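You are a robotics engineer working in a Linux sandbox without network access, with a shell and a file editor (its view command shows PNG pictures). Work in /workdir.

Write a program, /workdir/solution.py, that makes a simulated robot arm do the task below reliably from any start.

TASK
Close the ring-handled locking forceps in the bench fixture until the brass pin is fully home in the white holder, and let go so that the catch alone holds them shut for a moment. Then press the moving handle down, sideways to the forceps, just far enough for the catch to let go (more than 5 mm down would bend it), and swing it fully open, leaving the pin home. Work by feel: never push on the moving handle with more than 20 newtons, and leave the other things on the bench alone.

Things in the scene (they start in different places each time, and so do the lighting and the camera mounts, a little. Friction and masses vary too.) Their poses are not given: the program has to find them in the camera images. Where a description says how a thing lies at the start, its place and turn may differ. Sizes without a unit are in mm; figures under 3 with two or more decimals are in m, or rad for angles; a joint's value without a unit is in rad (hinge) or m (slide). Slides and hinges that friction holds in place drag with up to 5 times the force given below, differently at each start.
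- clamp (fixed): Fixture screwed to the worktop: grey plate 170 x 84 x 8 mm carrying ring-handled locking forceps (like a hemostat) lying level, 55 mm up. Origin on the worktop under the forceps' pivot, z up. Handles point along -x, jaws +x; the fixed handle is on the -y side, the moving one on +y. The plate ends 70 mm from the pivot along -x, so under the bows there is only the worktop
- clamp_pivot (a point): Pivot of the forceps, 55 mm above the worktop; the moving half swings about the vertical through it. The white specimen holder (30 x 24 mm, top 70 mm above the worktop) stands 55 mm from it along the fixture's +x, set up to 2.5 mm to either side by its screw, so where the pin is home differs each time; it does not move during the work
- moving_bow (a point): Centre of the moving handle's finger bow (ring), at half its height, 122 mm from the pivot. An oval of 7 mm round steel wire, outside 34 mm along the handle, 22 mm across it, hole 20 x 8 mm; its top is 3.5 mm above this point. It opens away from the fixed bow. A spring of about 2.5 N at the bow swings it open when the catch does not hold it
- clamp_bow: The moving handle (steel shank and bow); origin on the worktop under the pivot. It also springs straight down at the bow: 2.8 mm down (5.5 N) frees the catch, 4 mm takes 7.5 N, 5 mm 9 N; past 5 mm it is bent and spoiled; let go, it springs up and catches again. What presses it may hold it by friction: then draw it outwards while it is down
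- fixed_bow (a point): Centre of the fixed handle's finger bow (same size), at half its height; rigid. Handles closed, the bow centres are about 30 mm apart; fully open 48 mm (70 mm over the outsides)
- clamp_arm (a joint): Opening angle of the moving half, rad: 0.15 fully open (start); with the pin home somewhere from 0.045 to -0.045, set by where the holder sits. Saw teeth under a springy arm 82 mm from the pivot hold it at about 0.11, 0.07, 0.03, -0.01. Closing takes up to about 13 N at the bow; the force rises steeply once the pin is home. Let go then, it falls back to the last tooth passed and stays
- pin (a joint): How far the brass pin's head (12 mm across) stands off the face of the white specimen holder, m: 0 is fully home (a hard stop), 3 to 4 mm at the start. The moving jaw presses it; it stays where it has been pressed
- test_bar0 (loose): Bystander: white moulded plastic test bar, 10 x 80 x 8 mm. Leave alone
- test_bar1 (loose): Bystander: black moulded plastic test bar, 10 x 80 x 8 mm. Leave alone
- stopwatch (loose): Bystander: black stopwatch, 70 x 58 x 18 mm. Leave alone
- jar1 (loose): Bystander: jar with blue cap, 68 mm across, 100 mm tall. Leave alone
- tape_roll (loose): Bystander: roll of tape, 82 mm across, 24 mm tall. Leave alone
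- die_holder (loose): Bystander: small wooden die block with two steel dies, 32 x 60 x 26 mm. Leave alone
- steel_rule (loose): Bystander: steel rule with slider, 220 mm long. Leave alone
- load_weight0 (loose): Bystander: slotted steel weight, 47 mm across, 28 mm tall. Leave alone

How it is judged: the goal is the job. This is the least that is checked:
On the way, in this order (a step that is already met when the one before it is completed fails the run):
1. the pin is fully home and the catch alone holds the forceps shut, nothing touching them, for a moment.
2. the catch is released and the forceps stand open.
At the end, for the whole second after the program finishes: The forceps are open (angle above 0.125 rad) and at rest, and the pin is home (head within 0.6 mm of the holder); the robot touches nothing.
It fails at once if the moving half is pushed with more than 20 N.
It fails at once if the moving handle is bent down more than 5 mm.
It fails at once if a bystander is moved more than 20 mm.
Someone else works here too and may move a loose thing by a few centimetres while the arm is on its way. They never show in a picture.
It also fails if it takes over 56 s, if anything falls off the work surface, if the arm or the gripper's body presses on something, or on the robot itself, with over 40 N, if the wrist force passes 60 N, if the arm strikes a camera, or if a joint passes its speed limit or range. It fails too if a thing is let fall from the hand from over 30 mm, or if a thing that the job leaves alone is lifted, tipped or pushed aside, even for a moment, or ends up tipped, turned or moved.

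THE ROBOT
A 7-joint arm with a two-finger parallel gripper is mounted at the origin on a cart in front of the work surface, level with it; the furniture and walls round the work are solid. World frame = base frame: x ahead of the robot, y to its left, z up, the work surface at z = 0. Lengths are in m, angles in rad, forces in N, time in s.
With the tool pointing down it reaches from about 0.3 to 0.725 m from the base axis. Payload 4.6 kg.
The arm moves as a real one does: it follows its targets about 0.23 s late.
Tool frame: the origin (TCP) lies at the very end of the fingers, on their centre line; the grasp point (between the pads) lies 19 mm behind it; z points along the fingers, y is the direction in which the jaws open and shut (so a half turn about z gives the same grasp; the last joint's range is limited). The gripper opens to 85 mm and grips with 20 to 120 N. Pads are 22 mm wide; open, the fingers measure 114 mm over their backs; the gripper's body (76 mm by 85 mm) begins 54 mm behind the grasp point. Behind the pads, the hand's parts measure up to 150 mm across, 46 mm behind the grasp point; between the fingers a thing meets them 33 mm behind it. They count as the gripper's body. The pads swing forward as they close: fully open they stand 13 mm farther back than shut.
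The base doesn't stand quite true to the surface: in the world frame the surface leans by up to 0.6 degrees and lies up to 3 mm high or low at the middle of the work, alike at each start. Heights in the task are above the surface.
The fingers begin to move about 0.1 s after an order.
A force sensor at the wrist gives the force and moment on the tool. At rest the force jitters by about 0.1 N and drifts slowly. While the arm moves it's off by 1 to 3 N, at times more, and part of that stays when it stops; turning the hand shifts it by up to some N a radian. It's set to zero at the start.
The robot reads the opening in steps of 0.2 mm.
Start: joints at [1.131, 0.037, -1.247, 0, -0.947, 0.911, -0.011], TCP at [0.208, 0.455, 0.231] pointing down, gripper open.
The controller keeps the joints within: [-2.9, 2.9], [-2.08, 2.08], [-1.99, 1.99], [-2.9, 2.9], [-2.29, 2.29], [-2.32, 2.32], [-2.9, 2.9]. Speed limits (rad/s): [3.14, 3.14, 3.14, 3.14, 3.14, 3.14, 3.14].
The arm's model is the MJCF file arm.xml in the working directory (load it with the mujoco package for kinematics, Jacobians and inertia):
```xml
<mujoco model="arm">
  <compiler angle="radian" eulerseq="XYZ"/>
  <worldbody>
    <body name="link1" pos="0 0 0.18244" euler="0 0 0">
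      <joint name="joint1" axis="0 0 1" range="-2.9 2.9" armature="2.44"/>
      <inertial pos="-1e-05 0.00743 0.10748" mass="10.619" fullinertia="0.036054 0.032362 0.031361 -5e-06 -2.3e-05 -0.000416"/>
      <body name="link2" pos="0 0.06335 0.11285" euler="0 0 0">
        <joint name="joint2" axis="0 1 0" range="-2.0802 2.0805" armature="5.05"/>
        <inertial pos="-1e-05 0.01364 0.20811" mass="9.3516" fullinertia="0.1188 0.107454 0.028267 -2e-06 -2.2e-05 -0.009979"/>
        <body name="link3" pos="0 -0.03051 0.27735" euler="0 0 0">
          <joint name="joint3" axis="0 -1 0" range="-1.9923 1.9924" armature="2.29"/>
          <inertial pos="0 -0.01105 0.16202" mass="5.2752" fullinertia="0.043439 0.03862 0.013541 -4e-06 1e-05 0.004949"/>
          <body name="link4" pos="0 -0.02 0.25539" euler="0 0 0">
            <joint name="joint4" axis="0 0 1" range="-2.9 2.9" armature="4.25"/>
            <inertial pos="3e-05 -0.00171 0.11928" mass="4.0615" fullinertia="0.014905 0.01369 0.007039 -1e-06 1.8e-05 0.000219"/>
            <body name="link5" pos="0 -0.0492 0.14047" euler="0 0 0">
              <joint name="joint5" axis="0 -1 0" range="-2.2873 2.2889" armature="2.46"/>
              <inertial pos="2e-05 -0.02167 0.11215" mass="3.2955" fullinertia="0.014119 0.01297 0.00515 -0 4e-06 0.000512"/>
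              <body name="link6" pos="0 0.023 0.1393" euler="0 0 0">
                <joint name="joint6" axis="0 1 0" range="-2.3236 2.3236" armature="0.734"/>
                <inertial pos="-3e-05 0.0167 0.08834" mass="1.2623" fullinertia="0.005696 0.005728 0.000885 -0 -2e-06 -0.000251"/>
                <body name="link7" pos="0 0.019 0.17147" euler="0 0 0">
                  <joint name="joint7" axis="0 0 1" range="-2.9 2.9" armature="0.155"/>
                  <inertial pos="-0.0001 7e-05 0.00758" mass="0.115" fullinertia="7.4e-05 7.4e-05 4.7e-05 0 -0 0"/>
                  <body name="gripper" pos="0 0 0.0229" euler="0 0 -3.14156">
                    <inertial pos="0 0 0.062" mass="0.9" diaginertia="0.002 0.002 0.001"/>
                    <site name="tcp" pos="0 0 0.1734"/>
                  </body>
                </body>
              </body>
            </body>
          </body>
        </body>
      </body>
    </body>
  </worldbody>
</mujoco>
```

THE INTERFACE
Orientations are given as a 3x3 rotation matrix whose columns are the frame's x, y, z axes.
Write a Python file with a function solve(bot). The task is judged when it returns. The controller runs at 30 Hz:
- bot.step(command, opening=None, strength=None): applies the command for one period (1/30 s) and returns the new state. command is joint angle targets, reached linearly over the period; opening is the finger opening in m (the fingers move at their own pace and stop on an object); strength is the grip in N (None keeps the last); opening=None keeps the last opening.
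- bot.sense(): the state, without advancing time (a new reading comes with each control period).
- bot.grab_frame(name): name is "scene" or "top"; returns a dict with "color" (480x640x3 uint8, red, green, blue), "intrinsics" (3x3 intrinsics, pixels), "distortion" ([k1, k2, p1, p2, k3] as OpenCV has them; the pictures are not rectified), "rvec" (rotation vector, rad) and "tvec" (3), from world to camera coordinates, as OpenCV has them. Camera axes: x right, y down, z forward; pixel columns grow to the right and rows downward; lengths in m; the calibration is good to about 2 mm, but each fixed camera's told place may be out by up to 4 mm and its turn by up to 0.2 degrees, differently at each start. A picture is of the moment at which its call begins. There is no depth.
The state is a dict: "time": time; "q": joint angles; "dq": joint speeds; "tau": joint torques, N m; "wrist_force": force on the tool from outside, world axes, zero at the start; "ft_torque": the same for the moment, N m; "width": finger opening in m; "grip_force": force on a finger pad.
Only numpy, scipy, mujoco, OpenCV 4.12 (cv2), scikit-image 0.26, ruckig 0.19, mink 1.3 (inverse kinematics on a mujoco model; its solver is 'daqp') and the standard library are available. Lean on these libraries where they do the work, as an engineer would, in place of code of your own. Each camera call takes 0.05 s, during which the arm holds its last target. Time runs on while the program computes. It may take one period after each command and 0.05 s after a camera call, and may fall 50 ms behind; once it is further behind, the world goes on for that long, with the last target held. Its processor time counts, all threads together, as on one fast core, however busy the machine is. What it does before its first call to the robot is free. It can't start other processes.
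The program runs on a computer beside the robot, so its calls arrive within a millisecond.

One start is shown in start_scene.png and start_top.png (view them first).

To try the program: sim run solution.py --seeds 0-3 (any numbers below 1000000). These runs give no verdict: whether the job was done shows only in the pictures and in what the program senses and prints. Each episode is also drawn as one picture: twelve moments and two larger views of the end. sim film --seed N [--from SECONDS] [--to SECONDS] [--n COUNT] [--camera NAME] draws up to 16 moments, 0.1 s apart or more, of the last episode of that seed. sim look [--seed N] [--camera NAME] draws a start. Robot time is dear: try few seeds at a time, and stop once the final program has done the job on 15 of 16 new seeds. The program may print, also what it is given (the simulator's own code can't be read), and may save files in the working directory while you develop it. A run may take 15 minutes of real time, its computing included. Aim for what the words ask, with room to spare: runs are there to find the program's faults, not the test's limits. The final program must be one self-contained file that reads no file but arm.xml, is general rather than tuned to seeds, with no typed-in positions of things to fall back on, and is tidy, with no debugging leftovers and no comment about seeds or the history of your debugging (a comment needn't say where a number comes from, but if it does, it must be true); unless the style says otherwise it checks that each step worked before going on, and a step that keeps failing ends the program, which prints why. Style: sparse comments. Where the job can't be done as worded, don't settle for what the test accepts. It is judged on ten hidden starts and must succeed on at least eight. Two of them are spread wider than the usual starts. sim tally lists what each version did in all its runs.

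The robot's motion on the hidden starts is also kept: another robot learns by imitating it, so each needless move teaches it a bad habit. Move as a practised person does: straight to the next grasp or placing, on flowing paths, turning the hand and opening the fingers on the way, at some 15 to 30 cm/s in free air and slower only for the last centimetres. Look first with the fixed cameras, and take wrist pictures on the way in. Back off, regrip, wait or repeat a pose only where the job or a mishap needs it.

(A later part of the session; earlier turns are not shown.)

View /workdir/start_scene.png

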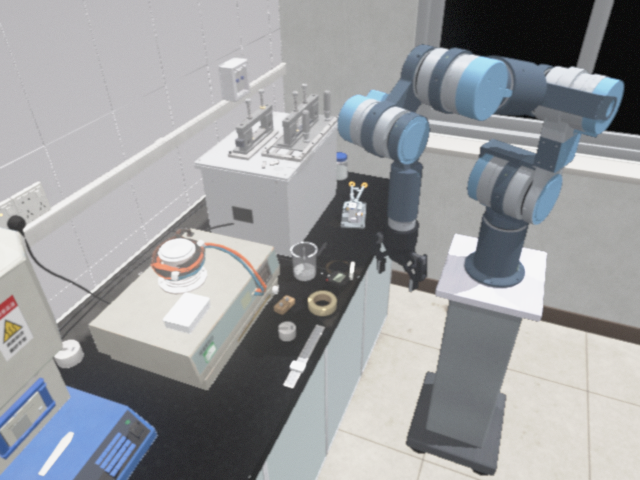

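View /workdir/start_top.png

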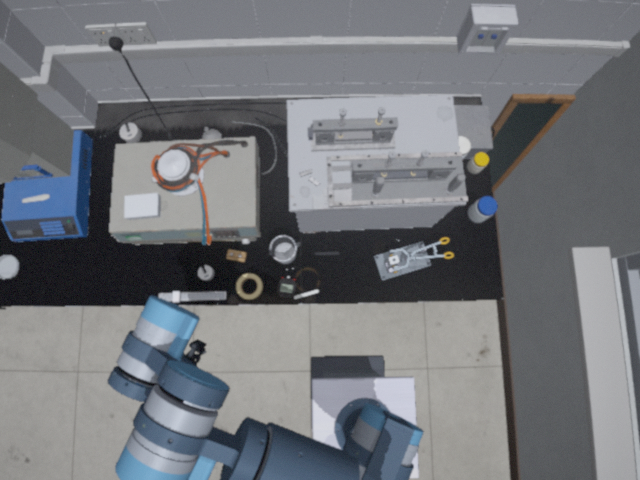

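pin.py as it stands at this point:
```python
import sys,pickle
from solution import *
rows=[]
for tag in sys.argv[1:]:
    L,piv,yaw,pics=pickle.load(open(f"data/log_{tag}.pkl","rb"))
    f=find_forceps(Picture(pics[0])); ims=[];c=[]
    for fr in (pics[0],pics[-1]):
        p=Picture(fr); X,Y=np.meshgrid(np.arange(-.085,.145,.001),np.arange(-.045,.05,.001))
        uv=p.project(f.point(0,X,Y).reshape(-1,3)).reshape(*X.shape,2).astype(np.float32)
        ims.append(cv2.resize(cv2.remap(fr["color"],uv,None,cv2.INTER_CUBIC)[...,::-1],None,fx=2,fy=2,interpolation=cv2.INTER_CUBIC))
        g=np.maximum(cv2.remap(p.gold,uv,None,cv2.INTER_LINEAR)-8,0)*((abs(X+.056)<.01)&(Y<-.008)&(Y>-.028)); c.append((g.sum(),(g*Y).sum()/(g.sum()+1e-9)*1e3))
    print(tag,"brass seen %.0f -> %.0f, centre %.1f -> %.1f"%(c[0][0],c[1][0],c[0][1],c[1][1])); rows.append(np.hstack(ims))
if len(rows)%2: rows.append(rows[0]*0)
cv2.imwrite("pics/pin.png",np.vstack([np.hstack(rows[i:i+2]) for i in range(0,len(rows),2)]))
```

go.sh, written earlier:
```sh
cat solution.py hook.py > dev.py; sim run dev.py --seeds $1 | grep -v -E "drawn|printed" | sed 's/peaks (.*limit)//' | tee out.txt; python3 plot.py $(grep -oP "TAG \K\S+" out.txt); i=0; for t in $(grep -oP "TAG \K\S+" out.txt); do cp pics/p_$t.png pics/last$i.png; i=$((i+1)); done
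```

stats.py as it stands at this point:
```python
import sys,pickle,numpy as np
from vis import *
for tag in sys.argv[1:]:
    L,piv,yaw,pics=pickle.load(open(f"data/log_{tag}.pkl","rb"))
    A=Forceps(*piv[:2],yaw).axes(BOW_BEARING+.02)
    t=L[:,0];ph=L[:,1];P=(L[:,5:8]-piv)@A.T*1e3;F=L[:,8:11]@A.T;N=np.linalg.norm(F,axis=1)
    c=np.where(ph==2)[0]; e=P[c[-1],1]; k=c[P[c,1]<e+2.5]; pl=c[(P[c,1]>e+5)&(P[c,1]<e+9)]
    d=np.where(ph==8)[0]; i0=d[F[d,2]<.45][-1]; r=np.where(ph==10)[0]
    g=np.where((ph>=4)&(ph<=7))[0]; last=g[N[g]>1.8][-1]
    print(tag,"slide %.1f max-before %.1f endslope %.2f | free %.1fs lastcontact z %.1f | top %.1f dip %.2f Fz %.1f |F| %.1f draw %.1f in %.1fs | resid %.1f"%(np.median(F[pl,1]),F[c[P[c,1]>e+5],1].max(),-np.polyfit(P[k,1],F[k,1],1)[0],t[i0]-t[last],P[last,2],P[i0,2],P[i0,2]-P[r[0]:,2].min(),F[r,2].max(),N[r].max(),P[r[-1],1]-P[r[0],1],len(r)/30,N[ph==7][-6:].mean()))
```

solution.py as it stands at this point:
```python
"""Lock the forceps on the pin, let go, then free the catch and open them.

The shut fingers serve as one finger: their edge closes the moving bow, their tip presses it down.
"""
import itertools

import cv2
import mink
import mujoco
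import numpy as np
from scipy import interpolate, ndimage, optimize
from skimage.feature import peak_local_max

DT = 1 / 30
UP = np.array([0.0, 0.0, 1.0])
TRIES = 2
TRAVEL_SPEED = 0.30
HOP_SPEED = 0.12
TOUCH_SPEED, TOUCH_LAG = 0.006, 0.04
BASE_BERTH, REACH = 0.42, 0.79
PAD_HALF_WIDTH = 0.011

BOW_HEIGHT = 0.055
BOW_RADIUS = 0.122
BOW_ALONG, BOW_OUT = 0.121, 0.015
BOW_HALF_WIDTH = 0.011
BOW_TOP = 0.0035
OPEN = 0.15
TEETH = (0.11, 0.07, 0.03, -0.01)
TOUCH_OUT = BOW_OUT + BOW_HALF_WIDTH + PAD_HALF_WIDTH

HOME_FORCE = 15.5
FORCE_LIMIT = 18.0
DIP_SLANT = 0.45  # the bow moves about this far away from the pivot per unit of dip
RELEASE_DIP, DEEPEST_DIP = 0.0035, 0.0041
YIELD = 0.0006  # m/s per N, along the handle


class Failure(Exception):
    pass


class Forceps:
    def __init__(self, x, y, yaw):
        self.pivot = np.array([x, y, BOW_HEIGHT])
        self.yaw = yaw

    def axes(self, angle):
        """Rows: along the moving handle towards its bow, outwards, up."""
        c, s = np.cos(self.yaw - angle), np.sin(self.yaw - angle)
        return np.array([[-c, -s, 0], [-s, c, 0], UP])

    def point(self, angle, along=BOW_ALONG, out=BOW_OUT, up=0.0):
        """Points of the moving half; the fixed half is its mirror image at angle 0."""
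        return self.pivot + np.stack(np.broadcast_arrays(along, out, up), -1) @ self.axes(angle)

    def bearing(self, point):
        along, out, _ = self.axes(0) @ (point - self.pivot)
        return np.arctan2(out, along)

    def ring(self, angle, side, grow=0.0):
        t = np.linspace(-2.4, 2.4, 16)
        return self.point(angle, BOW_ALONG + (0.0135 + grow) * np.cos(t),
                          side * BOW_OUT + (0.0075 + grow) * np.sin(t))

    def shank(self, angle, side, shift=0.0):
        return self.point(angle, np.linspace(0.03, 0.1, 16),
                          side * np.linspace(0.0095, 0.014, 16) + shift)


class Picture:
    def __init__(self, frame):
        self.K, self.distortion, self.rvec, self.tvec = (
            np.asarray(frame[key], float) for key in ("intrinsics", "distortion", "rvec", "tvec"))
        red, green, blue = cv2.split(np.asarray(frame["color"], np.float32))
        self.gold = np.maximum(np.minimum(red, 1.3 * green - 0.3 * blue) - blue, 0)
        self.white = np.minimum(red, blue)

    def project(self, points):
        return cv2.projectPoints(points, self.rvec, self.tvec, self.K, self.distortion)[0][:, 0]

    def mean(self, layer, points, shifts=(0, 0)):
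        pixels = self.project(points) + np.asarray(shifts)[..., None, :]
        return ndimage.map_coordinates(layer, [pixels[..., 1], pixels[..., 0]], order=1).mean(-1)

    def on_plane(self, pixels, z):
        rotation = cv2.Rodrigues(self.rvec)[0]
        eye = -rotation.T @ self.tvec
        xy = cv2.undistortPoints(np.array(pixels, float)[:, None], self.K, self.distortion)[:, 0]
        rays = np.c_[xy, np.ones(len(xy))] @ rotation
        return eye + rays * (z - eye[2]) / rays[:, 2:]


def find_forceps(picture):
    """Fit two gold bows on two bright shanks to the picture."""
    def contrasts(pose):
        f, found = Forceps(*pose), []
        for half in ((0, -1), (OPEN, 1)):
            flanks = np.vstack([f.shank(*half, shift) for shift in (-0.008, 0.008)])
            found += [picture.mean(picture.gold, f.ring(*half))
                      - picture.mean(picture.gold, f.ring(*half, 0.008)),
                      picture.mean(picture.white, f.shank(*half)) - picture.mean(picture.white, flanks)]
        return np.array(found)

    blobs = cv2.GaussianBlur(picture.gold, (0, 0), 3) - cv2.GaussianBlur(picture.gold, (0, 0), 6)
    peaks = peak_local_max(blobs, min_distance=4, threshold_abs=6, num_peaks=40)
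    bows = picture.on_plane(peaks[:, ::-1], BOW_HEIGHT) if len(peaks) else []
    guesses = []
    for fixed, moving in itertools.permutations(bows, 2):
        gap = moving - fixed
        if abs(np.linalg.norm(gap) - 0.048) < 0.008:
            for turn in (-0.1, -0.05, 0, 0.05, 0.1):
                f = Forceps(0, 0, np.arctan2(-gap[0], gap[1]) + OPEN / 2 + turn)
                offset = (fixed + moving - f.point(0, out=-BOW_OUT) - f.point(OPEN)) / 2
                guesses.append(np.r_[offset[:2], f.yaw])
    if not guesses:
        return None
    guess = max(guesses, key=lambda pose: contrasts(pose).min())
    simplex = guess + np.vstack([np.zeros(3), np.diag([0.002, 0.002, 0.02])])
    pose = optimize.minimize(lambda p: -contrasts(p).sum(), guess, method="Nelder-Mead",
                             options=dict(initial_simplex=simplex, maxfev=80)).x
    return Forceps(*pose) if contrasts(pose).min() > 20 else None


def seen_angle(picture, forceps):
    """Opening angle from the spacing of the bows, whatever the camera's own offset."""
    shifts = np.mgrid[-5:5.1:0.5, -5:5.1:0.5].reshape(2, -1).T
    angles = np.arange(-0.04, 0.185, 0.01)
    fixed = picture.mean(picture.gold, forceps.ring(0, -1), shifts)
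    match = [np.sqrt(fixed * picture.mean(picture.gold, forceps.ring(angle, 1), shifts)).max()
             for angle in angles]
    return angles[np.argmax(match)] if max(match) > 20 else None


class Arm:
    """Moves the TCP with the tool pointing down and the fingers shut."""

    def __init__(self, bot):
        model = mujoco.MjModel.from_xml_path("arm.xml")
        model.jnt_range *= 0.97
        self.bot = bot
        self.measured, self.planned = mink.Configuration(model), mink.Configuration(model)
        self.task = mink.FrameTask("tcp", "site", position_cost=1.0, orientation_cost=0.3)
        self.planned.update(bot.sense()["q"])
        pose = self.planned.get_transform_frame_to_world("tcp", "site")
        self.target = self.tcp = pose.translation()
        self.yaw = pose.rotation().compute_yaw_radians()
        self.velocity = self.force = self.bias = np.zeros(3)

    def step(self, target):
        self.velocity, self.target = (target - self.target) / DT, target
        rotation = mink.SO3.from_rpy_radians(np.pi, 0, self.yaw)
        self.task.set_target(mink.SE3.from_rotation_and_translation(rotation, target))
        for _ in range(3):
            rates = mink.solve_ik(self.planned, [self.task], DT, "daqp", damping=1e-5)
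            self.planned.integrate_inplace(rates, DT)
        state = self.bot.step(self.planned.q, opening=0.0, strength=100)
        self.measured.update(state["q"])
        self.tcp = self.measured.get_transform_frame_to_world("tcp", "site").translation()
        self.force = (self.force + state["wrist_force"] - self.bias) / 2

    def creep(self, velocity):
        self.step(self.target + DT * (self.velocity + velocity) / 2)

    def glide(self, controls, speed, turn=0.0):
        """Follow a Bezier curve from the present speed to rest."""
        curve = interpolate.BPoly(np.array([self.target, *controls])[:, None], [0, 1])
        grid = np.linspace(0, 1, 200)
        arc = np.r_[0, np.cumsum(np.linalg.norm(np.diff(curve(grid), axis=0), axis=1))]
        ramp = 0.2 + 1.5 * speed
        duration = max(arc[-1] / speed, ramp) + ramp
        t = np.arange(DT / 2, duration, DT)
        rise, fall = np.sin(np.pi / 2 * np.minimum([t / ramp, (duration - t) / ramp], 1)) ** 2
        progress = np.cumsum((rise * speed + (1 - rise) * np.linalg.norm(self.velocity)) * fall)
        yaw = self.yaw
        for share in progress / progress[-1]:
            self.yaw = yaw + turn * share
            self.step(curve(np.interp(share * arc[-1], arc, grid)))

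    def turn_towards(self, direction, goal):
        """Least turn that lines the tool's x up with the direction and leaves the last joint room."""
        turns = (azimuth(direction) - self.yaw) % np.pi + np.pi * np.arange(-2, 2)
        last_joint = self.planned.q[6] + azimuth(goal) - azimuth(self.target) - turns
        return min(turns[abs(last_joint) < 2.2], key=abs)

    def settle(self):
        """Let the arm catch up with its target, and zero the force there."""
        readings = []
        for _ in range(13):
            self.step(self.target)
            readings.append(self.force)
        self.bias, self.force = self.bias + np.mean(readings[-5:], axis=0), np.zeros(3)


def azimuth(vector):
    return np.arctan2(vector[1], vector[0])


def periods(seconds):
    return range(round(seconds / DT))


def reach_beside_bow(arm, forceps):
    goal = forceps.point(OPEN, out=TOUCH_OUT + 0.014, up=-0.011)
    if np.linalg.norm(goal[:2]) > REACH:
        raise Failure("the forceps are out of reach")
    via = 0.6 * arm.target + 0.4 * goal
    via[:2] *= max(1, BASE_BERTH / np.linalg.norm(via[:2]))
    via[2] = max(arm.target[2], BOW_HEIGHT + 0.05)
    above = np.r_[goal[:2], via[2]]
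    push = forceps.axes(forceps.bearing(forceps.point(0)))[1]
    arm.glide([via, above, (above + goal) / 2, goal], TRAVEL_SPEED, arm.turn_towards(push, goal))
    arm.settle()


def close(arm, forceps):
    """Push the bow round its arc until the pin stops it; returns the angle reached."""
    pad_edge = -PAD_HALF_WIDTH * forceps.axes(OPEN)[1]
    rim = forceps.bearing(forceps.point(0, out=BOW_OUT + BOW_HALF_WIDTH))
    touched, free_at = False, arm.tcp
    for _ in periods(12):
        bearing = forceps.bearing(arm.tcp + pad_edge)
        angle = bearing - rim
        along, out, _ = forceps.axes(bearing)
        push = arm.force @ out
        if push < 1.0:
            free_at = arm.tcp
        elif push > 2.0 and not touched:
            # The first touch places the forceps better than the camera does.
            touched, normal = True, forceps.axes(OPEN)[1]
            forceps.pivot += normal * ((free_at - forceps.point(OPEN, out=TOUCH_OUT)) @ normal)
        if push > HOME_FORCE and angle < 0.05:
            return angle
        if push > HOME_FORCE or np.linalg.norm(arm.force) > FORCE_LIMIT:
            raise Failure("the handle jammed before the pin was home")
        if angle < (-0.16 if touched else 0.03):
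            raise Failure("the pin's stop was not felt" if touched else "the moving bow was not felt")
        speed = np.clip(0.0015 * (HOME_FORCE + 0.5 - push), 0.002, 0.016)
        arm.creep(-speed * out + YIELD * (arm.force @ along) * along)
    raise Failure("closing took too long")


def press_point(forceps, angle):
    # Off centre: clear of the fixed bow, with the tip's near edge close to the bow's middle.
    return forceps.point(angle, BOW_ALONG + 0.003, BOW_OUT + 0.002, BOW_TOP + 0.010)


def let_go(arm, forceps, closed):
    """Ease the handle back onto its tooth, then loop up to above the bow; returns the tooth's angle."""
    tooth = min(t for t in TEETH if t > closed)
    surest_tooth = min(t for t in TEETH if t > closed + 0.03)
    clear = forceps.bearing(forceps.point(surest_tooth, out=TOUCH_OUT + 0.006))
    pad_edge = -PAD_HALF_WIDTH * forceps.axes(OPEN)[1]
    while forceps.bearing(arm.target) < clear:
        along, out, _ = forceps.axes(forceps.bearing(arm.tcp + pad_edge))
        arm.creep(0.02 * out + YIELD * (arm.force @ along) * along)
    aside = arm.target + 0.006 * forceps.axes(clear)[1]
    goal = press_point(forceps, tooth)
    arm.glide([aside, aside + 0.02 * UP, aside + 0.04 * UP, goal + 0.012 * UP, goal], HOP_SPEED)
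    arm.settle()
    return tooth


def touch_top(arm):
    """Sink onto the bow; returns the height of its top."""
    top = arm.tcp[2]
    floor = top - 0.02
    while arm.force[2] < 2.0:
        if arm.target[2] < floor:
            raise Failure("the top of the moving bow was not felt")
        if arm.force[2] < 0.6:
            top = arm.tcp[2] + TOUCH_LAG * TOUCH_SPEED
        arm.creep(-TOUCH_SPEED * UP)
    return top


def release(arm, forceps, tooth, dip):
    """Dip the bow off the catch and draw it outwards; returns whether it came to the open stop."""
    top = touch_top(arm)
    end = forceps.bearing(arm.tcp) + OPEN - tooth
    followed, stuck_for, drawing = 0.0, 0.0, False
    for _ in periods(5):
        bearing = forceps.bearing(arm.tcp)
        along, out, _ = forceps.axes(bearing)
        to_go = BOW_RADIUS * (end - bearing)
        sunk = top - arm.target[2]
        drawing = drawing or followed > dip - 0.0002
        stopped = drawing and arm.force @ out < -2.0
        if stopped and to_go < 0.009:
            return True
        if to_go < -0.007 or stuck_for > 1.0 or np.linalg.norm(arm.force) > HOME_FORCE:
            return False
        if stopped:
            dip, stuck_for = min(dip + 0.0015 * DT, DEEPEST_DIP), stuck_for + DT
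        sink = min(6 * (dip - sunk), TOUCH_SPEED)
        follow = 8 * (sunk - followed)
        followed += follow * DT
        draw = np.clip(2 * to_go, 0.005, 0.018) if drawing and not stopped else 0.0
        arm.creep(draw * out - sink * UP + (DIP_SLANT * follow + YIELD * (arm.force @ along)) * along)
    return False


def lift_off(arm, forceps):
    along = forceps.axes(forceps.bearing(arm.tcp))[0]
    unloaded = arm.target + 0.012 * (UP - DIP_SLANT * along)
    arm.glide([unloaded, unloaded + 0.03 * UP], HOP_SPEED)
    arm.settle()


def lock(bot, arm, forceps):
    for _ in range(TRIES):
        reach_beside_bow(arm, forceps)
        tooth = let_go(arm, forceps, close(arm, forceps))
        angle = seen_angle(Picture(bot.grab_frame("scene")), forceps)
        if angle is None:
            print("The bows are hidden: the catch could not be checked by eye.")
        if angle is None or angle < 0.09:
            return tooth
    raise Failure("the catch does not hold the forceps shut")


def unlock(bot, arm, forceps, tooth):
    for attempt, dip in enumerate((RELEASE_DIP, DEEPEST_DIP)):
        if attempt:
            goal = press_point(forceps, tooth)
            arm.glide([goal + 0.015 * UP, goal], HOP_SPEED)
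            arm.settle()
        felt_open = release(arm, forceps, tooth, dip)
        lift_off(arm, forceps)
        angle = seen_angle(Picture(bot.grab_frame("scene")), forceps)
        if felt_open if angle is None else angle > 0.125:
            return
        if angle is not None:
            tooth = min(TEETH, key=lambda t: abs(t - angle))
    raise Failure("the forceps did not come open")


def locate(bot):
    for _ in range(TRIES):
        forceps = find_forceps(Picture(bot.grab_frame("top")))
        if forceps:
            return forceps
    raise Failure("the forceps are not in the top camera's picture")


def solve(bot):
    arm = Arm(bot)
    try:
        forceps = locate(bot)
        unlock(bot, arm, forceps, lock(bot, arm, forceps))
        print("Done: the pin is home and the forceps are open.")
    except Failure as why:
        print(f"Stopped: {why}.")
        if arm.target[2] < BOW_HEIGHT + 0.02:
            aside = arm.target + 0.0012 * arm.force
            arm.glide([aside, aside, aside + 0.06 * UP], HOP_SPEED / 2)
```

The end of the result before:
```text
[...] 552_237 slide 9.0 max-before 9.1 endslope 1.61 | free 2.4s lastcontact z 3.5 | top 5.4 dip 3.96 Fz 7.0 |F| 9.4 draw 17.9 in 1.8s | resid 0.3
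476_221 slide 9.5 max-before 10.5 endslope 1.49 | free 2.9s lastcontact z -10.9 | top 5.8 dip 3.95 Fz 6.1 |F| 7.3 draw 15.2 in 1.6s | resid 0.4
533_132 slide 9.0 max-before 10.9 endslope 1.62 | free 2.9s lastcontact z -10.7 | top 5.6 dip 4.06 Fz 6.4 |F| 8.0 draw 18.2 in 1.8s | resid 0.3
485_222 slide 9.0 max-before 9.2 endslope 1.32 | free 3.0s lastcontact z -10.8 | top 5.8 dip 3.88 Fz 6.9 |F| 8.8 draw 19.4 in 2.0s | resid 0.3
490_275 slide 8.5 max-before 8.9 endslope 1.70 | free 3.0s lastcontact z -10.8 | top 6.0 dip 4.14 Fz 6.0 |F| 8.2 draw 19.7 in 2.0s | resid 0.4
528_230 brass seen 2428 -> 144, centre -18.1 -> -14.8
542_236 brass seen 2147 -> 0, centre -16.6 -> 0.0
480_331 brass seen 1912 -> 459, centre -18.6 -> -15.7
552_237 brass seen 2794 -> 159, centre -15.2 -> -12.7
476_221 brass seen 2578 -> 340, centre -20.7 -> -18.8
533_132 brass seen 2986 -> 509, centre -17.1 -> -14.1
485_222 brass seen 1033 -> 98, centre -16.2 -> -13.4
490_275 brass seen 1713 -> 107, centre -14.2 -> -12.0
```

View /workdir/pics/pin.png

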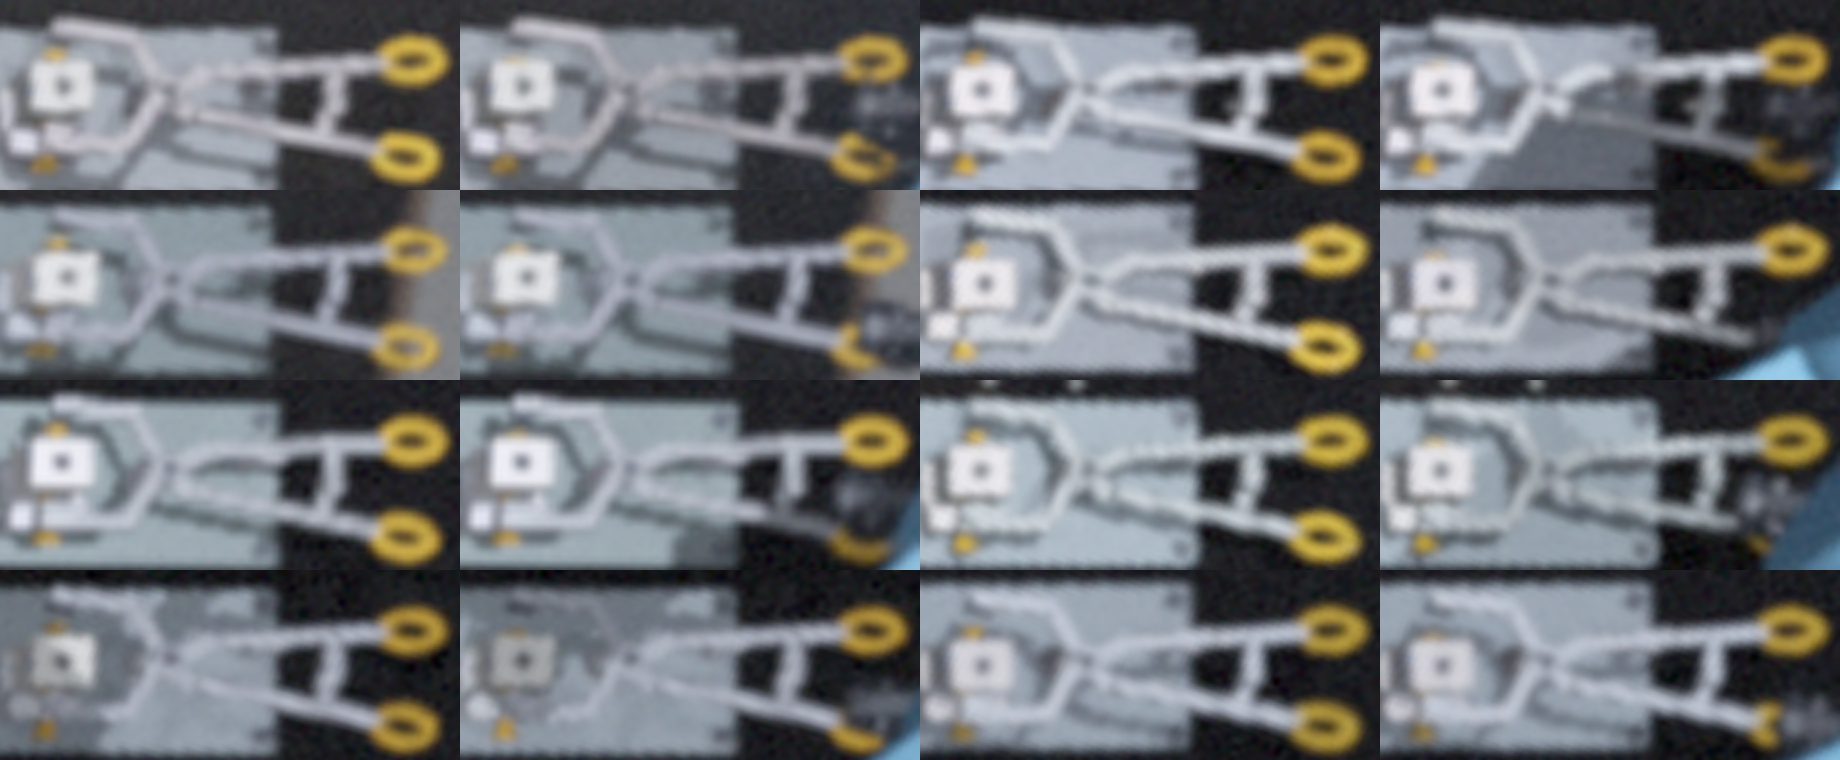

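```bash
cd /workdir; cat > t3.py <<'E'
import pickle,glob,numpy as np
src=open("solution.py").read().replace("    return Forceps(*pose) if","    print(contrasts(pose).round(0),'guess',contrasts(guess).min().round(0),'rival',round(max(contrasts(g).min() for g in guesses if np.linalg.norm(g[:2]-pose[:2])>.05)),len(peaks))\n    return Forceps(*pose) if")
exec(src)
for p in sorted(glob.glob("data/s*.pkl")): find_forceps(Picture(pickle.load(open(p,"rb"))[0]["top"][0]))
import re
for tag in re.findall(r"TAG (\S+)",open("out.txt").read()):
    L,piv,yaw,pics=pickle.load(open(f"data/log_{tag}.pkl","rb")); find_forceps(Picture(pics[0]))
for tag in ("480_331","552_237"):
    L,piv,yaw,pics=pickle.load(open(f"data/log_{tag}.pkl","rb")); A=Forceps(*piv[:2],yaw).axes(-.01); k=L[:,1]==6
    P=(L[k,5:8]-piv)@A.T*1e3; print(np.c_[P[:,1]-37,P[:,2],L[k,8:11]@A.T][6:20].round(1))
E
python3 t3.py
```

```text
[94. 82. 97. 88.] guess 80.0 rival 1 29
[97. 76. 99. 86.] guess 73.0 rival 1 26
[111.  83. 107.  79.] guess 76.0 rival 2 25
[103.  84.  99.  84.] guess 83.0 rival 1 24
[104. 100. 103.  96.] guess 87.0 rival 1 28
[ 99.  85. 100.  84.] guess 83.0 rival 0 24
[111.  95. 107.  82.] guess 83.0 rival 6 31
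[109.  98. 103.  93.] guess 93.0 rival 0 26
[111.  86. 108.  78.] guess 77.0 rival 1 30
[94. 82. 94. 79.] guess 79.0 rival 1 26
[117.  89. 114.  84.] guess 77.0 rival 2 31
[112. 100. 108.  93.] guess 88.0 rival 4 28
[90. 87. 86. 82.] guess 74.0 rival 0 20
[101.  78. 106.  90.] guess 74.0 rival 1 26
[118. 100. 119.  97.] guess 89.0 rival 1 26
[104.  95. 104.  87.] guess 87.0 rival 0 28
[109.  78. 112.  76.] guess 72.0 rival 0 17
[105.  97. 105.  95.] guess 90.0 rival 2 26
[89. 73. 84. 66.] guess 65.0 rival 0 18
[107.  91. 112.  98.] guess 89.0 rival 1 32
[107.  78. 104.  75.] guess 69.0 rival 2 27
[108.  86. 107.  89.] guess 87.0 rival 1 28
[95. 81. 91. 72.] guess 72.0 rival 2 30
[94. 89. 90. 85.] guess 81.0 rival 2 28
[[ 6.3 -9.8 -0.2  0.6  0.2]
 [ 7.  -9.1 -0.2  0.3 -0.1]
 [ 7.6 -8.2 -0.2  0.7 -0.3]
 [ 8.  -6.9 -0.2  0.1 -0.2]
 [ 8.4 -5.4  0.4  0.2 -0.4]
 [ 8.9 -3.8 -0.1  0.4 -0.5]
 [ 9.1 -1.7 -0.2  0.3 -0.2]
 [ 9.   0.8  0.   1.  -0.3]
 [ 8.5  3.6  0.4  1.6 -1.2]
 [ 7.5  6.5  0.   1.4 -0.4]
 [ 6.1  9.5 -0.1  0.7  1.3]
 [ 4.3 12.1 -0.6  0.9  0.6]
 [ 2.2 14.2 -0.4  0.7  1.1]
 [-0.3 15.8 -0.7  0.4 -0.2]]
[[ 6.7 -9.9 -0.2 -0.3 -0.6]
 [ 7.4 -9.2 -0.2 -0.1 -0.2]
 [ 7.9 -8.2 -0.3  0.  -0.5]
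 [ 8.3 -6.9  0.1 -0.5 -0.6]
 [ 8.7 -5.5 -0.2  0.2 -1.1]
 [ 9.1 -3.8 -0.2  0.2 -1. ]
 [ 9.3 -1.7  0.  -0.1 -1. ]
 [ 9.2  0.8  0.2  0.6 -1. ]
 [ 8.7  3.5  0.9  0.9 -1.5]
 [ 7.8  6.5 -0.2  1.1 -0.7]
 [ 6.3  9.5 -0.1  1.6  0.2]
 [ 4.6 12.1  0.1  0.8 -0.2]
 [ 2.4 14.2 -0.   0.4  0.1]
 [-0.1 15.8 -0.7 -0.2  0.7]]
```

```bash
cd /workdir; bash go.sh 108-111 && python3 pin.py $(grep -oP "TAG \K\S+" out.txt); sim run solution.py --seeds 112-115 | tee o2.txt; cp $(grep -oP "picture: \K\S+" o2.txt | tail -1) pics/final.png; sim tally; cat solution.py
```

View /workdir/pics/final.png

```text
seed 108: ran (17.32 s, 0.05 s of it while the program computed)
  : {'wrist_N': 15.8, 'joint_speed': 0.25}
    close -0.124; let_go -0.01; seen_angle -0.01; release True; seen_angle 0.14; Done: the pin is home and the forceps are open.
    TAG 520_247 yaw 106 corr 0.5 t0 0.13
seed 109: ran (17.42 s, 0.05 s of it while the program computed)
  : {'wrist_N': 15.64, 'joint_speed': 0.26}
    close -0.123; let_go -0.01; seen_angle 0.01; release True; seen_angle 0.15; Done: the pin is home and the forceps are open.
    TAG 490_238 yaw 102 corr -3.7 t0 0.13
seed 110: ran (16.25 s, 0.05 s of it while the program computed)
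  : {'wrist_N': 15.95, 'joint_speed': 0.25}
    close -0.053; let_go -0.01; seen_angle 0.01; release True; seen_angle 0.14; Done: the pin is home and the forceps are open.
    TAG 503_236 yaw 108 corr -6.3 t0 0.13
seed 111: ran (17.15 s, 0.05 s of it while the program computed)
  : {'wrist_N': 15.71, 'joint_speed': 0.25}
    close -0.116; let_go -0.01; seen_angle 0.0; release True; seen_angle 0.15; Done: the pin is home and the forceps are open.
    TAG 533_199 yaw 112 corr -3.1 t0 0.13
4 run
520_247 slide 8.7 max-before 9.8 endslope 1.17 | free 3.1s lastcontact z -10.8 | top 5.8 dip 3.94 Fz 5.8 |F| 8.1 draw 19.8 in 2.0s | resid 0.4
490_238 slide 8.7 max-before 9.0 endslope 1.10 | free 3.0s lastcontact z -10.8 | top 6.0 dip 3.89 Fz 6.0 |F| 8.3 draw 20.2 in 2.0s | resid 0.5
503_236 slide 9.7 max-before 10.3 endslope 1.06 | free 2.9s lastcontact z -10.8 | top 5.8 dip 4.03 Fz 6.9 |F| 7.6 draw 14.7 in 1.6s | resid 0.3
533_199 slide 8.7 max-before 9.4 endslope 1.48 | free 3.1s lastcontact z -10.8 | top 5.6 dip 4.14 Fz 6.7 |F| 9.1 draw 19.3 in 1.9s | resid 0.4
520_247 brass seen 3197 -> 280, centre -16.3 -> -13.8
490_238 brass seen 1017 -> 17, centre -15.3 -> -14.0
503_236 brass seen 2074 -> 685, centre -19.1 -> -17.1
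533_199 brass seen 1802 -> 283, centre -16.5 -> -13.8
seed 112: ran (15.88 s)
  peaks (forces smoothed over 0.04 s; joint_speed as a share of its limit): {'wrist_N': 16.33, 'joint_speed': 0.25}
  printed:
    Done: the pin is home and the forceps are open.
seed 113: ran (15.45 s)
  peaks (forces smoothed over 0.04 s; joint_speed as a share of its limit): {'wrist_N': 15.96, 'joint_speed': 0.25}
  printed:
    Done: the pin is home and the forceps are open.
seed 114: ran (16.32 s)
  peaks (forces smoothed over 0.04 s; joint_speed as a share of its limit): {'wrist_N': 15.69, 'joint_speed': 0.25}
  printed:
    Done: the pin is home and the forceps are open.
seed 115: ran (17.25 s)
  peaks (forces smoothed over 0.04 s; joint_speed as a share of its limit): {'wrist_N': 15.96, 'joint_speed': 0.24}
  printed:
    Done: the pin is home and the forceps are open.
seed 112 drawn, picture: /workdir/pics/film_46_112.png
seed 113 drawn, picture: /workdir/pics/film_46_113.png
seed 114 drawn, picture: /workdir/pics/film_46_114.png
seed 115 drawn, picture: /workdir/pics/film_46_115.png
4 run
version 1, cap.py: 16 runs, on seeds 0-15; peak wrist force 0 N, highest fall 0 mm, largest shift of a thing to be left alone 0 mm
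version 2, probe.py: 2 runs, on seeds 0-1; peak wrist force 18 N, highest fall 0 mm, largest shift of a thing to be left alone 0 mm
version 3, dev.py: 3 runs, on seeds 2-4; peak wrist force 16 N, highest fall 0 mm, largest shift of a thing to be left alone 0 mm
version 4, dev.py: 2 runs, on seeds 3-4; peak wrist force 16 N, highest fall 0 mm, largest shift of a thing to be left alone 0 mm
version 5, dev.py: 5 runs, on seeds 3-7; peak wrist force 16 N, highest fall 0 mm, largest shift of a thing to be left alone 0 mm
version 6, inj.py: 1 runs, on seeds 8; peak wrist force 16 N, highest fall 0 mm, largest shift of a thing to be left alone 0 mm
version 7, inj2.py: 1 runs, on seeds 9; peak wrist force 16 N, highest fall 0 mm, largest shift of a thing to be left alone 0 mm
version 8, dev.py: 12 runs, on seeds 100-111; peak wrist force 16 N, highest fall 0 mm, largest shift of a thing to be left alone 0 mm
version 9, solution.py as it stands: 4 runs, on seeds 112-115; peak wrist force 16 N, highest fall 0 mm, largest shift of a thing to be left alone 0 mm
"""Lock the forceps on the pin, let go, then free the catch and open them.

The shut fingers serve as one finger: their edge closes the moving bow, their tip presses it down.
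"""
import itertools

import cv2
import mink
import mujoco
import numpy as np
from scipy import interpolate, ndimage, optimize
from skimage.feature import peak_local_max

DT = 1 / 30
UP = np.array([0.0, 0.0, 1.0])
TRIES = 2
TRAVEL_SPEED = 0.30
HOP_SPEED = 0.12
TOUCH_SPEED, TOUCH_LAG = 0.006, 0.04
BASE_BERTH, REACH = 0.42, 0.79
PAD_HALF_WIDTH = 0.011

BOW_HEIGHT = 0.055
BOW_RADIUS = 0.122
BOW_ALONG, BOW_OUT = 0.121, 0.015
BOW_HALF_WIDTH = 0.011
BOW_TOP = 0.0035
OPEN = 0.15
TEETH = (0.11, 0.07, 0.03, -0.01)
TOUCH_OUT = BOW_OUT + BOW_HALF_WIDTH + PAD_HALF_WIDTH

HOME_FORCE = 15.5
FORCE_LIMIT = 18.0
DIP_SLANT = 0.45  # the bow moves about this far away from the pivot per unit of dip
RELEASE_DIP, DEEPEST_DIP = 0.0035, 0.0041
YIELD = 0.0006  # m/s per N, along the handle


class Failure(Exception):
    pass


class Forceps:
    def __init__(self, x, y, yaw):
        self.pivot = np.array([x, y, BOW_HEIGHT])
        self.yaw = yaw

    def axes(self, angle):
        """Rows: along the moving handle towards its bow, outwards, up."""
        c, s = np.cos(self.yaw - angle), np.sin(self.yaw - angle)
        return np.array([[-c, -s, 0], [-s, c, 0], UP])

    def point(self, angle, along=BOW_ALONG, out=BOW_OUT, up=0.0):
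        """Points of the moving half; the fixed half is its mirror image at angle 0."""
        return self.pivot + np.stack(np.broadcast_arrays(along, out, up), -1) @ self.axes(angle)

    def bearing(self, point):
        along, out, _ = self.axes(0) @ (point - self.pivot)
        return np.arctan2(out, along)

    def ring(self, angle, side, grow=0.0):
        t = np.linspace(-2.4, 2.4, 16)
        return self.point(angle, BOW_ALONG + (0.0135 + grow) * np.cos(t),
                          side * BOW_OUT + (0.0075 + grow) * np.sin(t))

    def shank(self, angle, side, shift=0.0):
        return self.point(angle, np.linspace(0.03, 0.1, 16),
                          side * np.linspace(0.0095, 0.014, 16) + shift)


class Picture:
    def __init__(self, frame):
        self.K, self.distortion, self.rvec, self.tvec = (
            np.asarray(frame[key], float) for key in ("intrinsics", "distortion", "rvec", "tvec"))
        red, green, blue = cv2.split(np.asarray(frame["color"], np.float32))
        self.gold = np.maximum(np.minimum(red, 1.3 * green - 0.3 * blue) - blue, 0)
        self.white = np.minimum(red, blue)

    def project(self, points):
        return cv2.projectPoints(points, self.rvec, self.tvec, self.K, self.distortion)[0][:, 0]

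    def mean(self, layer, points, shifts=(0, 0)):
        pixels = self.project(points) + np.asarray(shifts)[..., None, :]
        return ndimage.map_coordinates(layer, [pixels[..., 1], pixels[..., 0]], order=1).mean(-1)

    def on_plane(self, pixels, z):
        rotation = cv2.Rodrigues(self.rvec)[0]
        eye = -rotation.T @ self.tvec
        xy = cv2.undistortPoints(np.array(pixels, float)[:, None], self.K, self.distortion)[:, 0]
        rays = np.c_[xy, np.ones(len(xy))] @ rotation
        return eye + rays * (z - eye[2]) / rays[:, 2:]


def find_forceps(picture):
    """Fit two gold bows on two bright shanks to the picture."""
    def contrasts(pose):
        f, found = Forceps(*pose), []
        for half in ((0, -1), (OPEN, 1)):
            flanks = np.vstack([f.shank(*half, shift) for shift in (-0.008, 0.008)])
            found += [picture.mean(picture.gold, f.ring(*half))
                      - picture.mean(picture.gold, f.ring(*half, 0.008)),
                      picture.mean(picture.white, f.shank(*half)) - picture.mean(picture.white, flanks)]
        return np.array(found)

    blobs = cv2.GaussianBlur(picture.gold, (0, 0), 3) - cv2.GaussianBlur(picture.gold, (0, 0), 6)
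    peaks = peak_local_max(blobs, min_distance=4, threshold_abs=6, num_peaks=40)
    bows = picture.on_plane(peaks[:, ::-1], BOW_HEIGHT) if len(peaks) else []
    guesses = []
    for fixed, moving in itertools.permutations(bows, 2):
        gap = moving - fixed
        if abs(np.linalg.norm(gap) - 0.048) < 0.008:
            for turn in (-0.1, -0.05, 0, 0.05, 0.1):
                f = Forceps(0, 0, np.arctan2(-gap[0], gap[1]) + OPEN / 2 + turn)
                offset = (fixed + moving - f.point(0, out=-BOW_OUT) - f.point(OPEN)) / 2
                guesses.append(np.r_[offset[:2], f.yaw])
    if not guesses:
        return None
    guess = max(guesses, key=lambda pose: contrasts(pose).min())
    simplex = guess + np.vstack([np.zeros(3), np.diag([0.002, 0.002, 0.02])])
    pose = optimize.minimize(lambda p: -contrasts(p).sum(), guess, method="Nelder-Mead",
                             options=dict(initial_simplex=simplex, maxfev=80)).x
    return Forceps(*pose) if contrasts(pose).min() > 20 else None


def seen_angle(picture, forceps):
    """Opening angle from the spacing of the bows, whatever the camera's own offset."""
    shifts = np.mgrid[-5:5.1:0.5, -5:5.1:0.5].reshape(2, -1).T
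    angles = np.arange(-0.04, 0.185, 0.01)
    fixed = picture.mean(picture.gold, forceps.ring(0, -1), shifts)
    match = [np.sqrt(fixed * picture.mean(picture.gold, forceps.ring(angle, 1), shifts)).max()
             for angle in angles]
    return angles[np.argmax(match)] if max(match) > 20 else None


class Arm:
    """Moves the TCP with the tool pointing down and the fingers shut."""

    def __init__(self, bot):
        model = mujoco.MjModel.from_xml_path("arm.xml")
        model.jnt_range *= 0.97
        self.bot = bot
        self.measured, self.planned = mink.Configuration(model), mink.Configuration(model)
        self.task = mink.FrameTask("tcp", "site", position_cost=1.0, orientation_cost=0.3)
        self.planned.update(bot.sense()["q"])
        pose = self.planned.get_transform_frame_to_world("tcp", "site")
        self.target = self.tcp = pose.translation()
        self.yaw = pose.rotation().compute_yaw_radians()
        self.velocity = self.force = self.bias = np.zeros(3)

    def step(self, target):
        self.velocity, self.target = (target - self.target) / DT, target
        rotation = mink.SO3.from_rpy_radians(np.pi, 0, self.yaw)
        self.task.set_target(mink.SE3.from_rotation_and_translation(rotation, target))
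        for _ in range(3):
            rates = mink.solve_ik(self.planned, [self.task], DT, "daqp", damping=1e-5)
            self.planned.integrate_inplace(rates, DT)
        state = self.bot.step(self.planned.q, opening=0.0, strength=100)
        self.measured.update(state["q"])
        self.tcp = self.measured.get_transform_frame_to_world("tcp", "site").translation()
        self.force = (self.force + state["wrist_force"] - self.bias) / 2

    def creep(self, velocity):
        self.step(self.target + DT * (self.velocity + velocity) / 2)

    def glide(self, controls, speed, turn=0.0):
        """Follow a Bezier curve from the present speed to rest."""
        curve = interpolate.BPoly(np.array([self.target, *controls])[:, None], [0, 1])
        grid = np.linspace(0, 1, 200)
        arc = np.r_[0, np.cumsum(np.linalg.norm(np.diff(curve(grid), axis=0), axis=1))]
        ramp = 0.2 + 1.5 * speed
        duration = max(arc[-1] / speed, ramp) + ramp
        t = np.arange(DT / 2, duration, DT)
        rise, fall = np.sin(np.pi / 2 * np.minimum([t / ramp, (duration - t) / ramp], 1)) ** 2
        progress = np.cumsum((rise * speed + (1 - rise) * np.linalg.norm(self.velocity)) * fall)
        yaw = self.yaw
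        for share in progress / progress[-1]:
            self.yaw = yaw + turn * share
            self.step(curve(np.interp(share * arc[-1], arc, grid)))

    def turn_towards(self, direction, goal):
        """Least turn that lines the tool's x up with the direction and leaves the last joint room."""
        turns = (azimuth(direction) - self.yaw) % np.pi + np.pi * np.arange(-2, 2)
        last_joint = self.planned.q[6] + azimuth(goal) - azimuth(self.target) - turns
        return min(turns[abs(last_joint) < 2.2], key=abs)

    def settle(self):
        """Let the arm catch up with its target, and zero the force there."""
        readings = []
        for _ in range(13):
            self.step(self.target)
            readings.append(self.force)
        self.bias, self.force = self.bias + np.mean(readings[-5:], axis=0), np.zeros(3)


def azimuth(vector):
    return np.arctan2(vector[1], vector[0])


def periods(seconds):
    return range(round(seconds / DT))


def reach_beside_bow(arm, forceps):
    goal = forceps.point(OPEN, out=TOUCH_OUT + 0.014, up=-0.011)
    if np.linalg.norm(goal[:2]) > REACH:
        raise Failure("the forceps are out of reach")
    via = 0.6 * arm.target + 0.4 * goal
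    via[:2] *= max(1, BASE_BERTH / np.linalg.norm(via[:2]))
    via[2] = max(arm.target[2], BOW_HEIGHT + 0.05)
    above = np.r_[goal[:2], via[2]]
    push = forceps.axes(forceps.bearing(forceps.point(0)))[1]
    arm.glide([via, above, (above + goal) / 2, goal], TRAVEL_SPEED, arm.turn_towards(push, goal))
    arm.settle()


def close(arm, forceps):
    """Push the bow round its arc until the pin stops it; returns the angle reached."""
    pad_edge = -PAD_HALF_WIDTH * forceps.axes(OPEN)[1]
    rim = forceps.bearing(forceps.point(0, out=BOW_OUT + BOW_HALF_WIDTH))
    touched, free_at = False, arm.tcp
    for _ in periods(12):
        bearing = forceps.bearing(arm.tcp + pad_edge)
        angle = bearing - rim
        along, out, _ = forceps.axes(bearing)
        push = arm.force @ out
        if push < 1.0:
            free_at = arm.tcp
        elif push > 2.0 and not touched:
            # The first touch places the forceps better than the camera does.
            touched, normal = True, forceps.axes(OPEN)[1]
            forceps.pivot += normal * ((free_at - forceps.point(OPEN, out=TOUCH_OUT)) @ normal)
        if push > HOME_FORCE and angle < 0.05:
            return angle
        if push > HOME_FORCE or np.linalg.norm(arm.force) > FORCE_LIMIT:
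            raise Failure("the handle jammed before the pin was home")
        if angle < (-0.16 if touched else 0.03):
            raise Failure("the pin's stop was not felt" if touched else "the moving bow was not felt")
        speed = np.clip(0.0015 * (HOME_FORCE + 0.5 - push), 0.002, 0.016)
        arm.creep(-speed * out + YIELD * (arm.force @ along) * along)
    raise Failure("closing took too long")


def press_point(forceps, angle):
    # Off centre: clear of the fixed bow, with the tip's near edge close to the bow's middle.
    return forceps.point(angle, BOW_ALONG + 0.003, BOW_OUT + 0.002, BOW_TOP + 0.010)


def let_go(arm, forceps, closed):
    """Ease the handle back onto its tooth, then loop up to above the bow; returns the tooth's angle."""
    tooth = min(t for t in TEETH if t > closed)
    surest_tooth = min(t for t in TEETH if t > closed + 0.03)
    clear = forceps.bearing(forceps.point(surest_tooth, out=TOUCH_OUT + 0.006))
    pad_edge = -PAD_HALF_WIDTH * forceps.axes(OPEN)[1]
    while forceps.bearing(arm.target) < clear:
        along, out, _ = forceps.axes(forceps.bearing(arm.tcp + pad_edge))
        arm.creep(0.02 * out + YIELD * (arm.force @ along) * along)
    aside = arm.target + 0.006 * forceps.axes(clear)[1]
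    goal = press_point(forceps, tooth)
    arm.glide([aside, aside + 0.02 * UP, aside + 0.04 * UP, goal + 0.012 * UP, goal], HOP_SPEED)
    arm.settle()
    return tooth


def touch_top(arm):
    """Sink onto the bow; returns the height of its top."""
    top = arm.tcp[2]
    floor = top - 0.02
    while arm.force[2] < 2.0:
        if arm.target[2] < floor:
            raise Failure("the top of the moving bow was not felt")
        if arm.force[2] < 0.6:
            top = arm.tcp[2] + TOUCH_LAG * TOUCH_SPEED
        arm.creep(-TOUCH_SPEED * UP)
    return top


def release(arm, forceps, tooth, dip):
    """Dip the bow off the catch and draw it outwards; returns whether it came to the open stop."""
    top = touch_top(arm)
    end = forceps.bearing(arm.tcp) + OPEN - tooth
    followed, stuck_for, drawing = 0.0, 0.0, False
    for _ in periods(5):
        bearing = forceps.bearing(arm.tcp)
        along, out, _ = forceps.axes(bearing)
        to_go = BOW_RADIUS * (end - bearing)
        sunk = top - arm.target[2]
        drawing = drawing or followed > dip - 0.0002
        stopped = drawing and arm.force @ out < -2.0
        if stopped and to_go < 0.009:
            return True
        if to_go < -0.007 or stuck_for > 1.0 or np.linalg.norm(arm.force) > HOME_FORCE:
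            return False
        if stopped:
            dip, stuck_for = min(dip + 0.0015 * DT, DEEPEST_DIP), stuck_for + DT
        sink = min(6 * (dip - sunk), TOUCH_SPEED)
        follow = 8 * (sunk - followed)
        followed += follow * DT
        draw = np.clip(2 * to_go, 0.005, 0.018) if drawing and not stopped else 0.0
        arm.creep(draw * out - sink * UP + (DIP_SLANT * follow + YIELD * (arm.force @ along)) * along)
    return False


def lift_off(arm, forceps):
    along = forceps.axes(forceps.bearing(arm.tcp))[0]
    unloaded = arm.target + 0.012 * (UP - DIP_SLANT * along)
    arm.glide([unloaded, unloaded + 0.03 * UP], HOP_SPEED)
    arm.settle()


def lock(bot, arm, forceps):
    for _ in range(TRIES):
        reach_beside_bow(arm, forceps)
        tooth = let_go(arm, forceps, close(arm, forceps))
        angle = seen_angle(Picture(bot.grab_frame("scene")), forceps)
        if angle is None:
            print("The bows are hidden: the catch could not be checked by eye.")
        if angle is None or angle < 0.09:
            return tooth
    raise Failure("the catch does not hold the forceps shut")


def unlock(bot, arm, forceps, tooth):
    for attempt, dip in enumerate((RELEASE_DIP, DEEPEST_DIP)):
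        if attempt:
            goal = press_point(forceps, tooth)
            arm.glide([goal + 0.015 * UP, goal], HOP_SPEED)
            arm.settle()
        felt_open = release(arm, forceps, tooth, dip)
        lift_off(arm, forceps)
        angle = seen_angle(Picture(bot.grab_frame("scene")), forceps)
        if felt_open if angle is None else angle > 0.125:
            return
        if angle is not None:
            tooth = min(TEETH, key=lambda t: abs(t - angle))
    raise Failure("the forceps did not come open")


def locate(bot):
    for _ in range(TRIES):
        forceps = find_forceps(Picture(bot.grab_frame("top")))
        if forceps:
            return forceps
    raise Failure("the forceps are not in the top camera's picture")


def solve(bot):
    arm = Arm(bot)
    try:
        forceps = locate(bot)
        unlock(bot, arm, forceps, lock(bot, arm, forceps))
        print("Done: the pin is home and the forceps are open.")
    except Failure as why:
        print(f"Stopped: {why}.")
        if arm.target[2] < BOW_HEIGHT + 0.02:
            aside = arm.target + 0.0012 * arm.force
            arm.glide([aside, aside, aside + 0.06 * UP], HOP_SPEED / 2)
```

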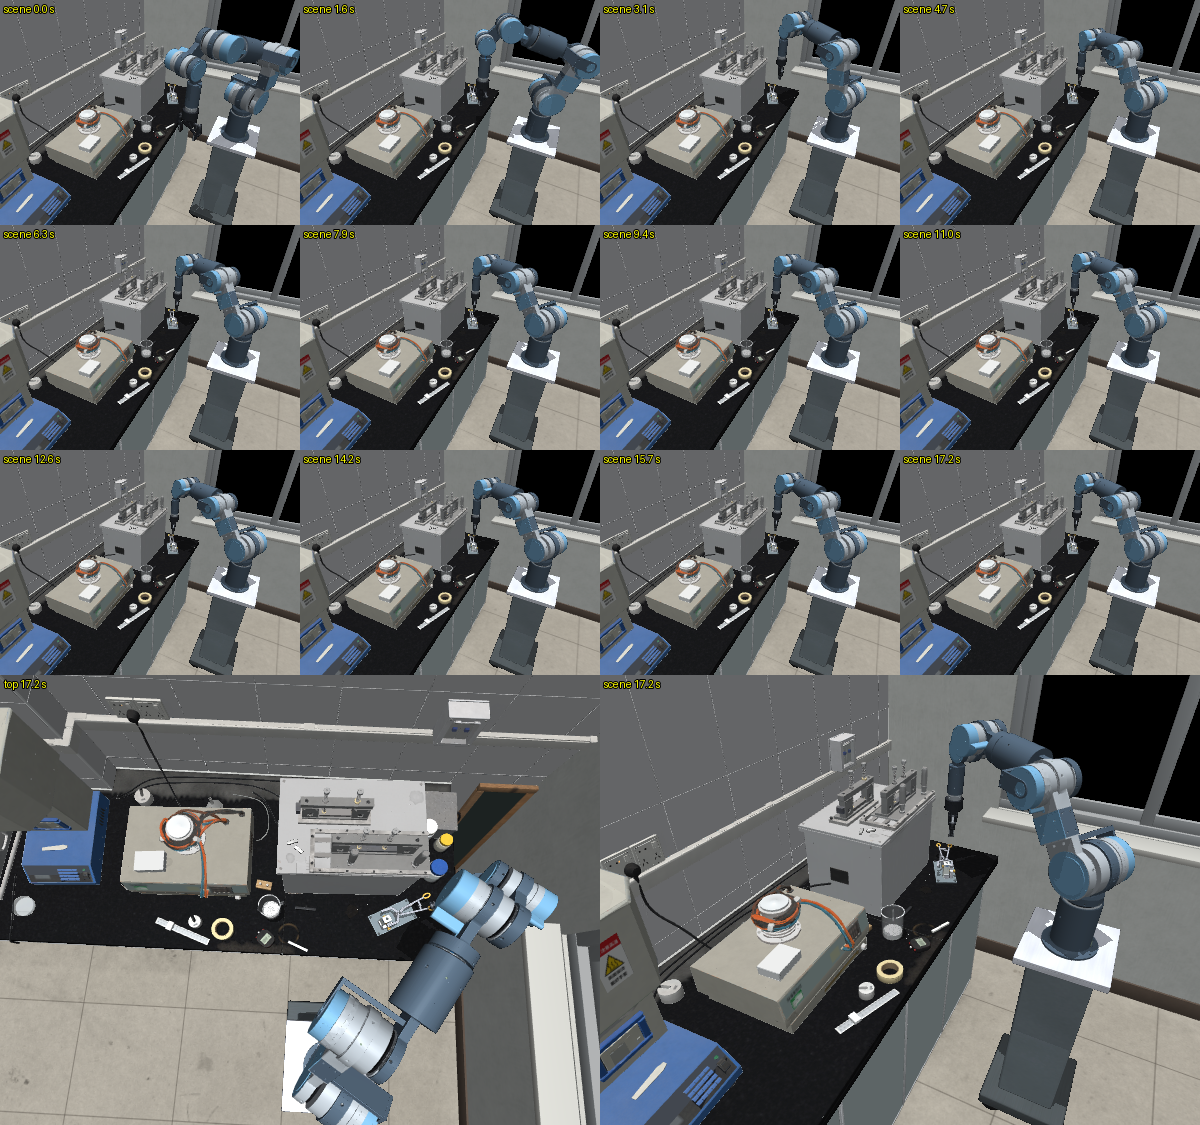

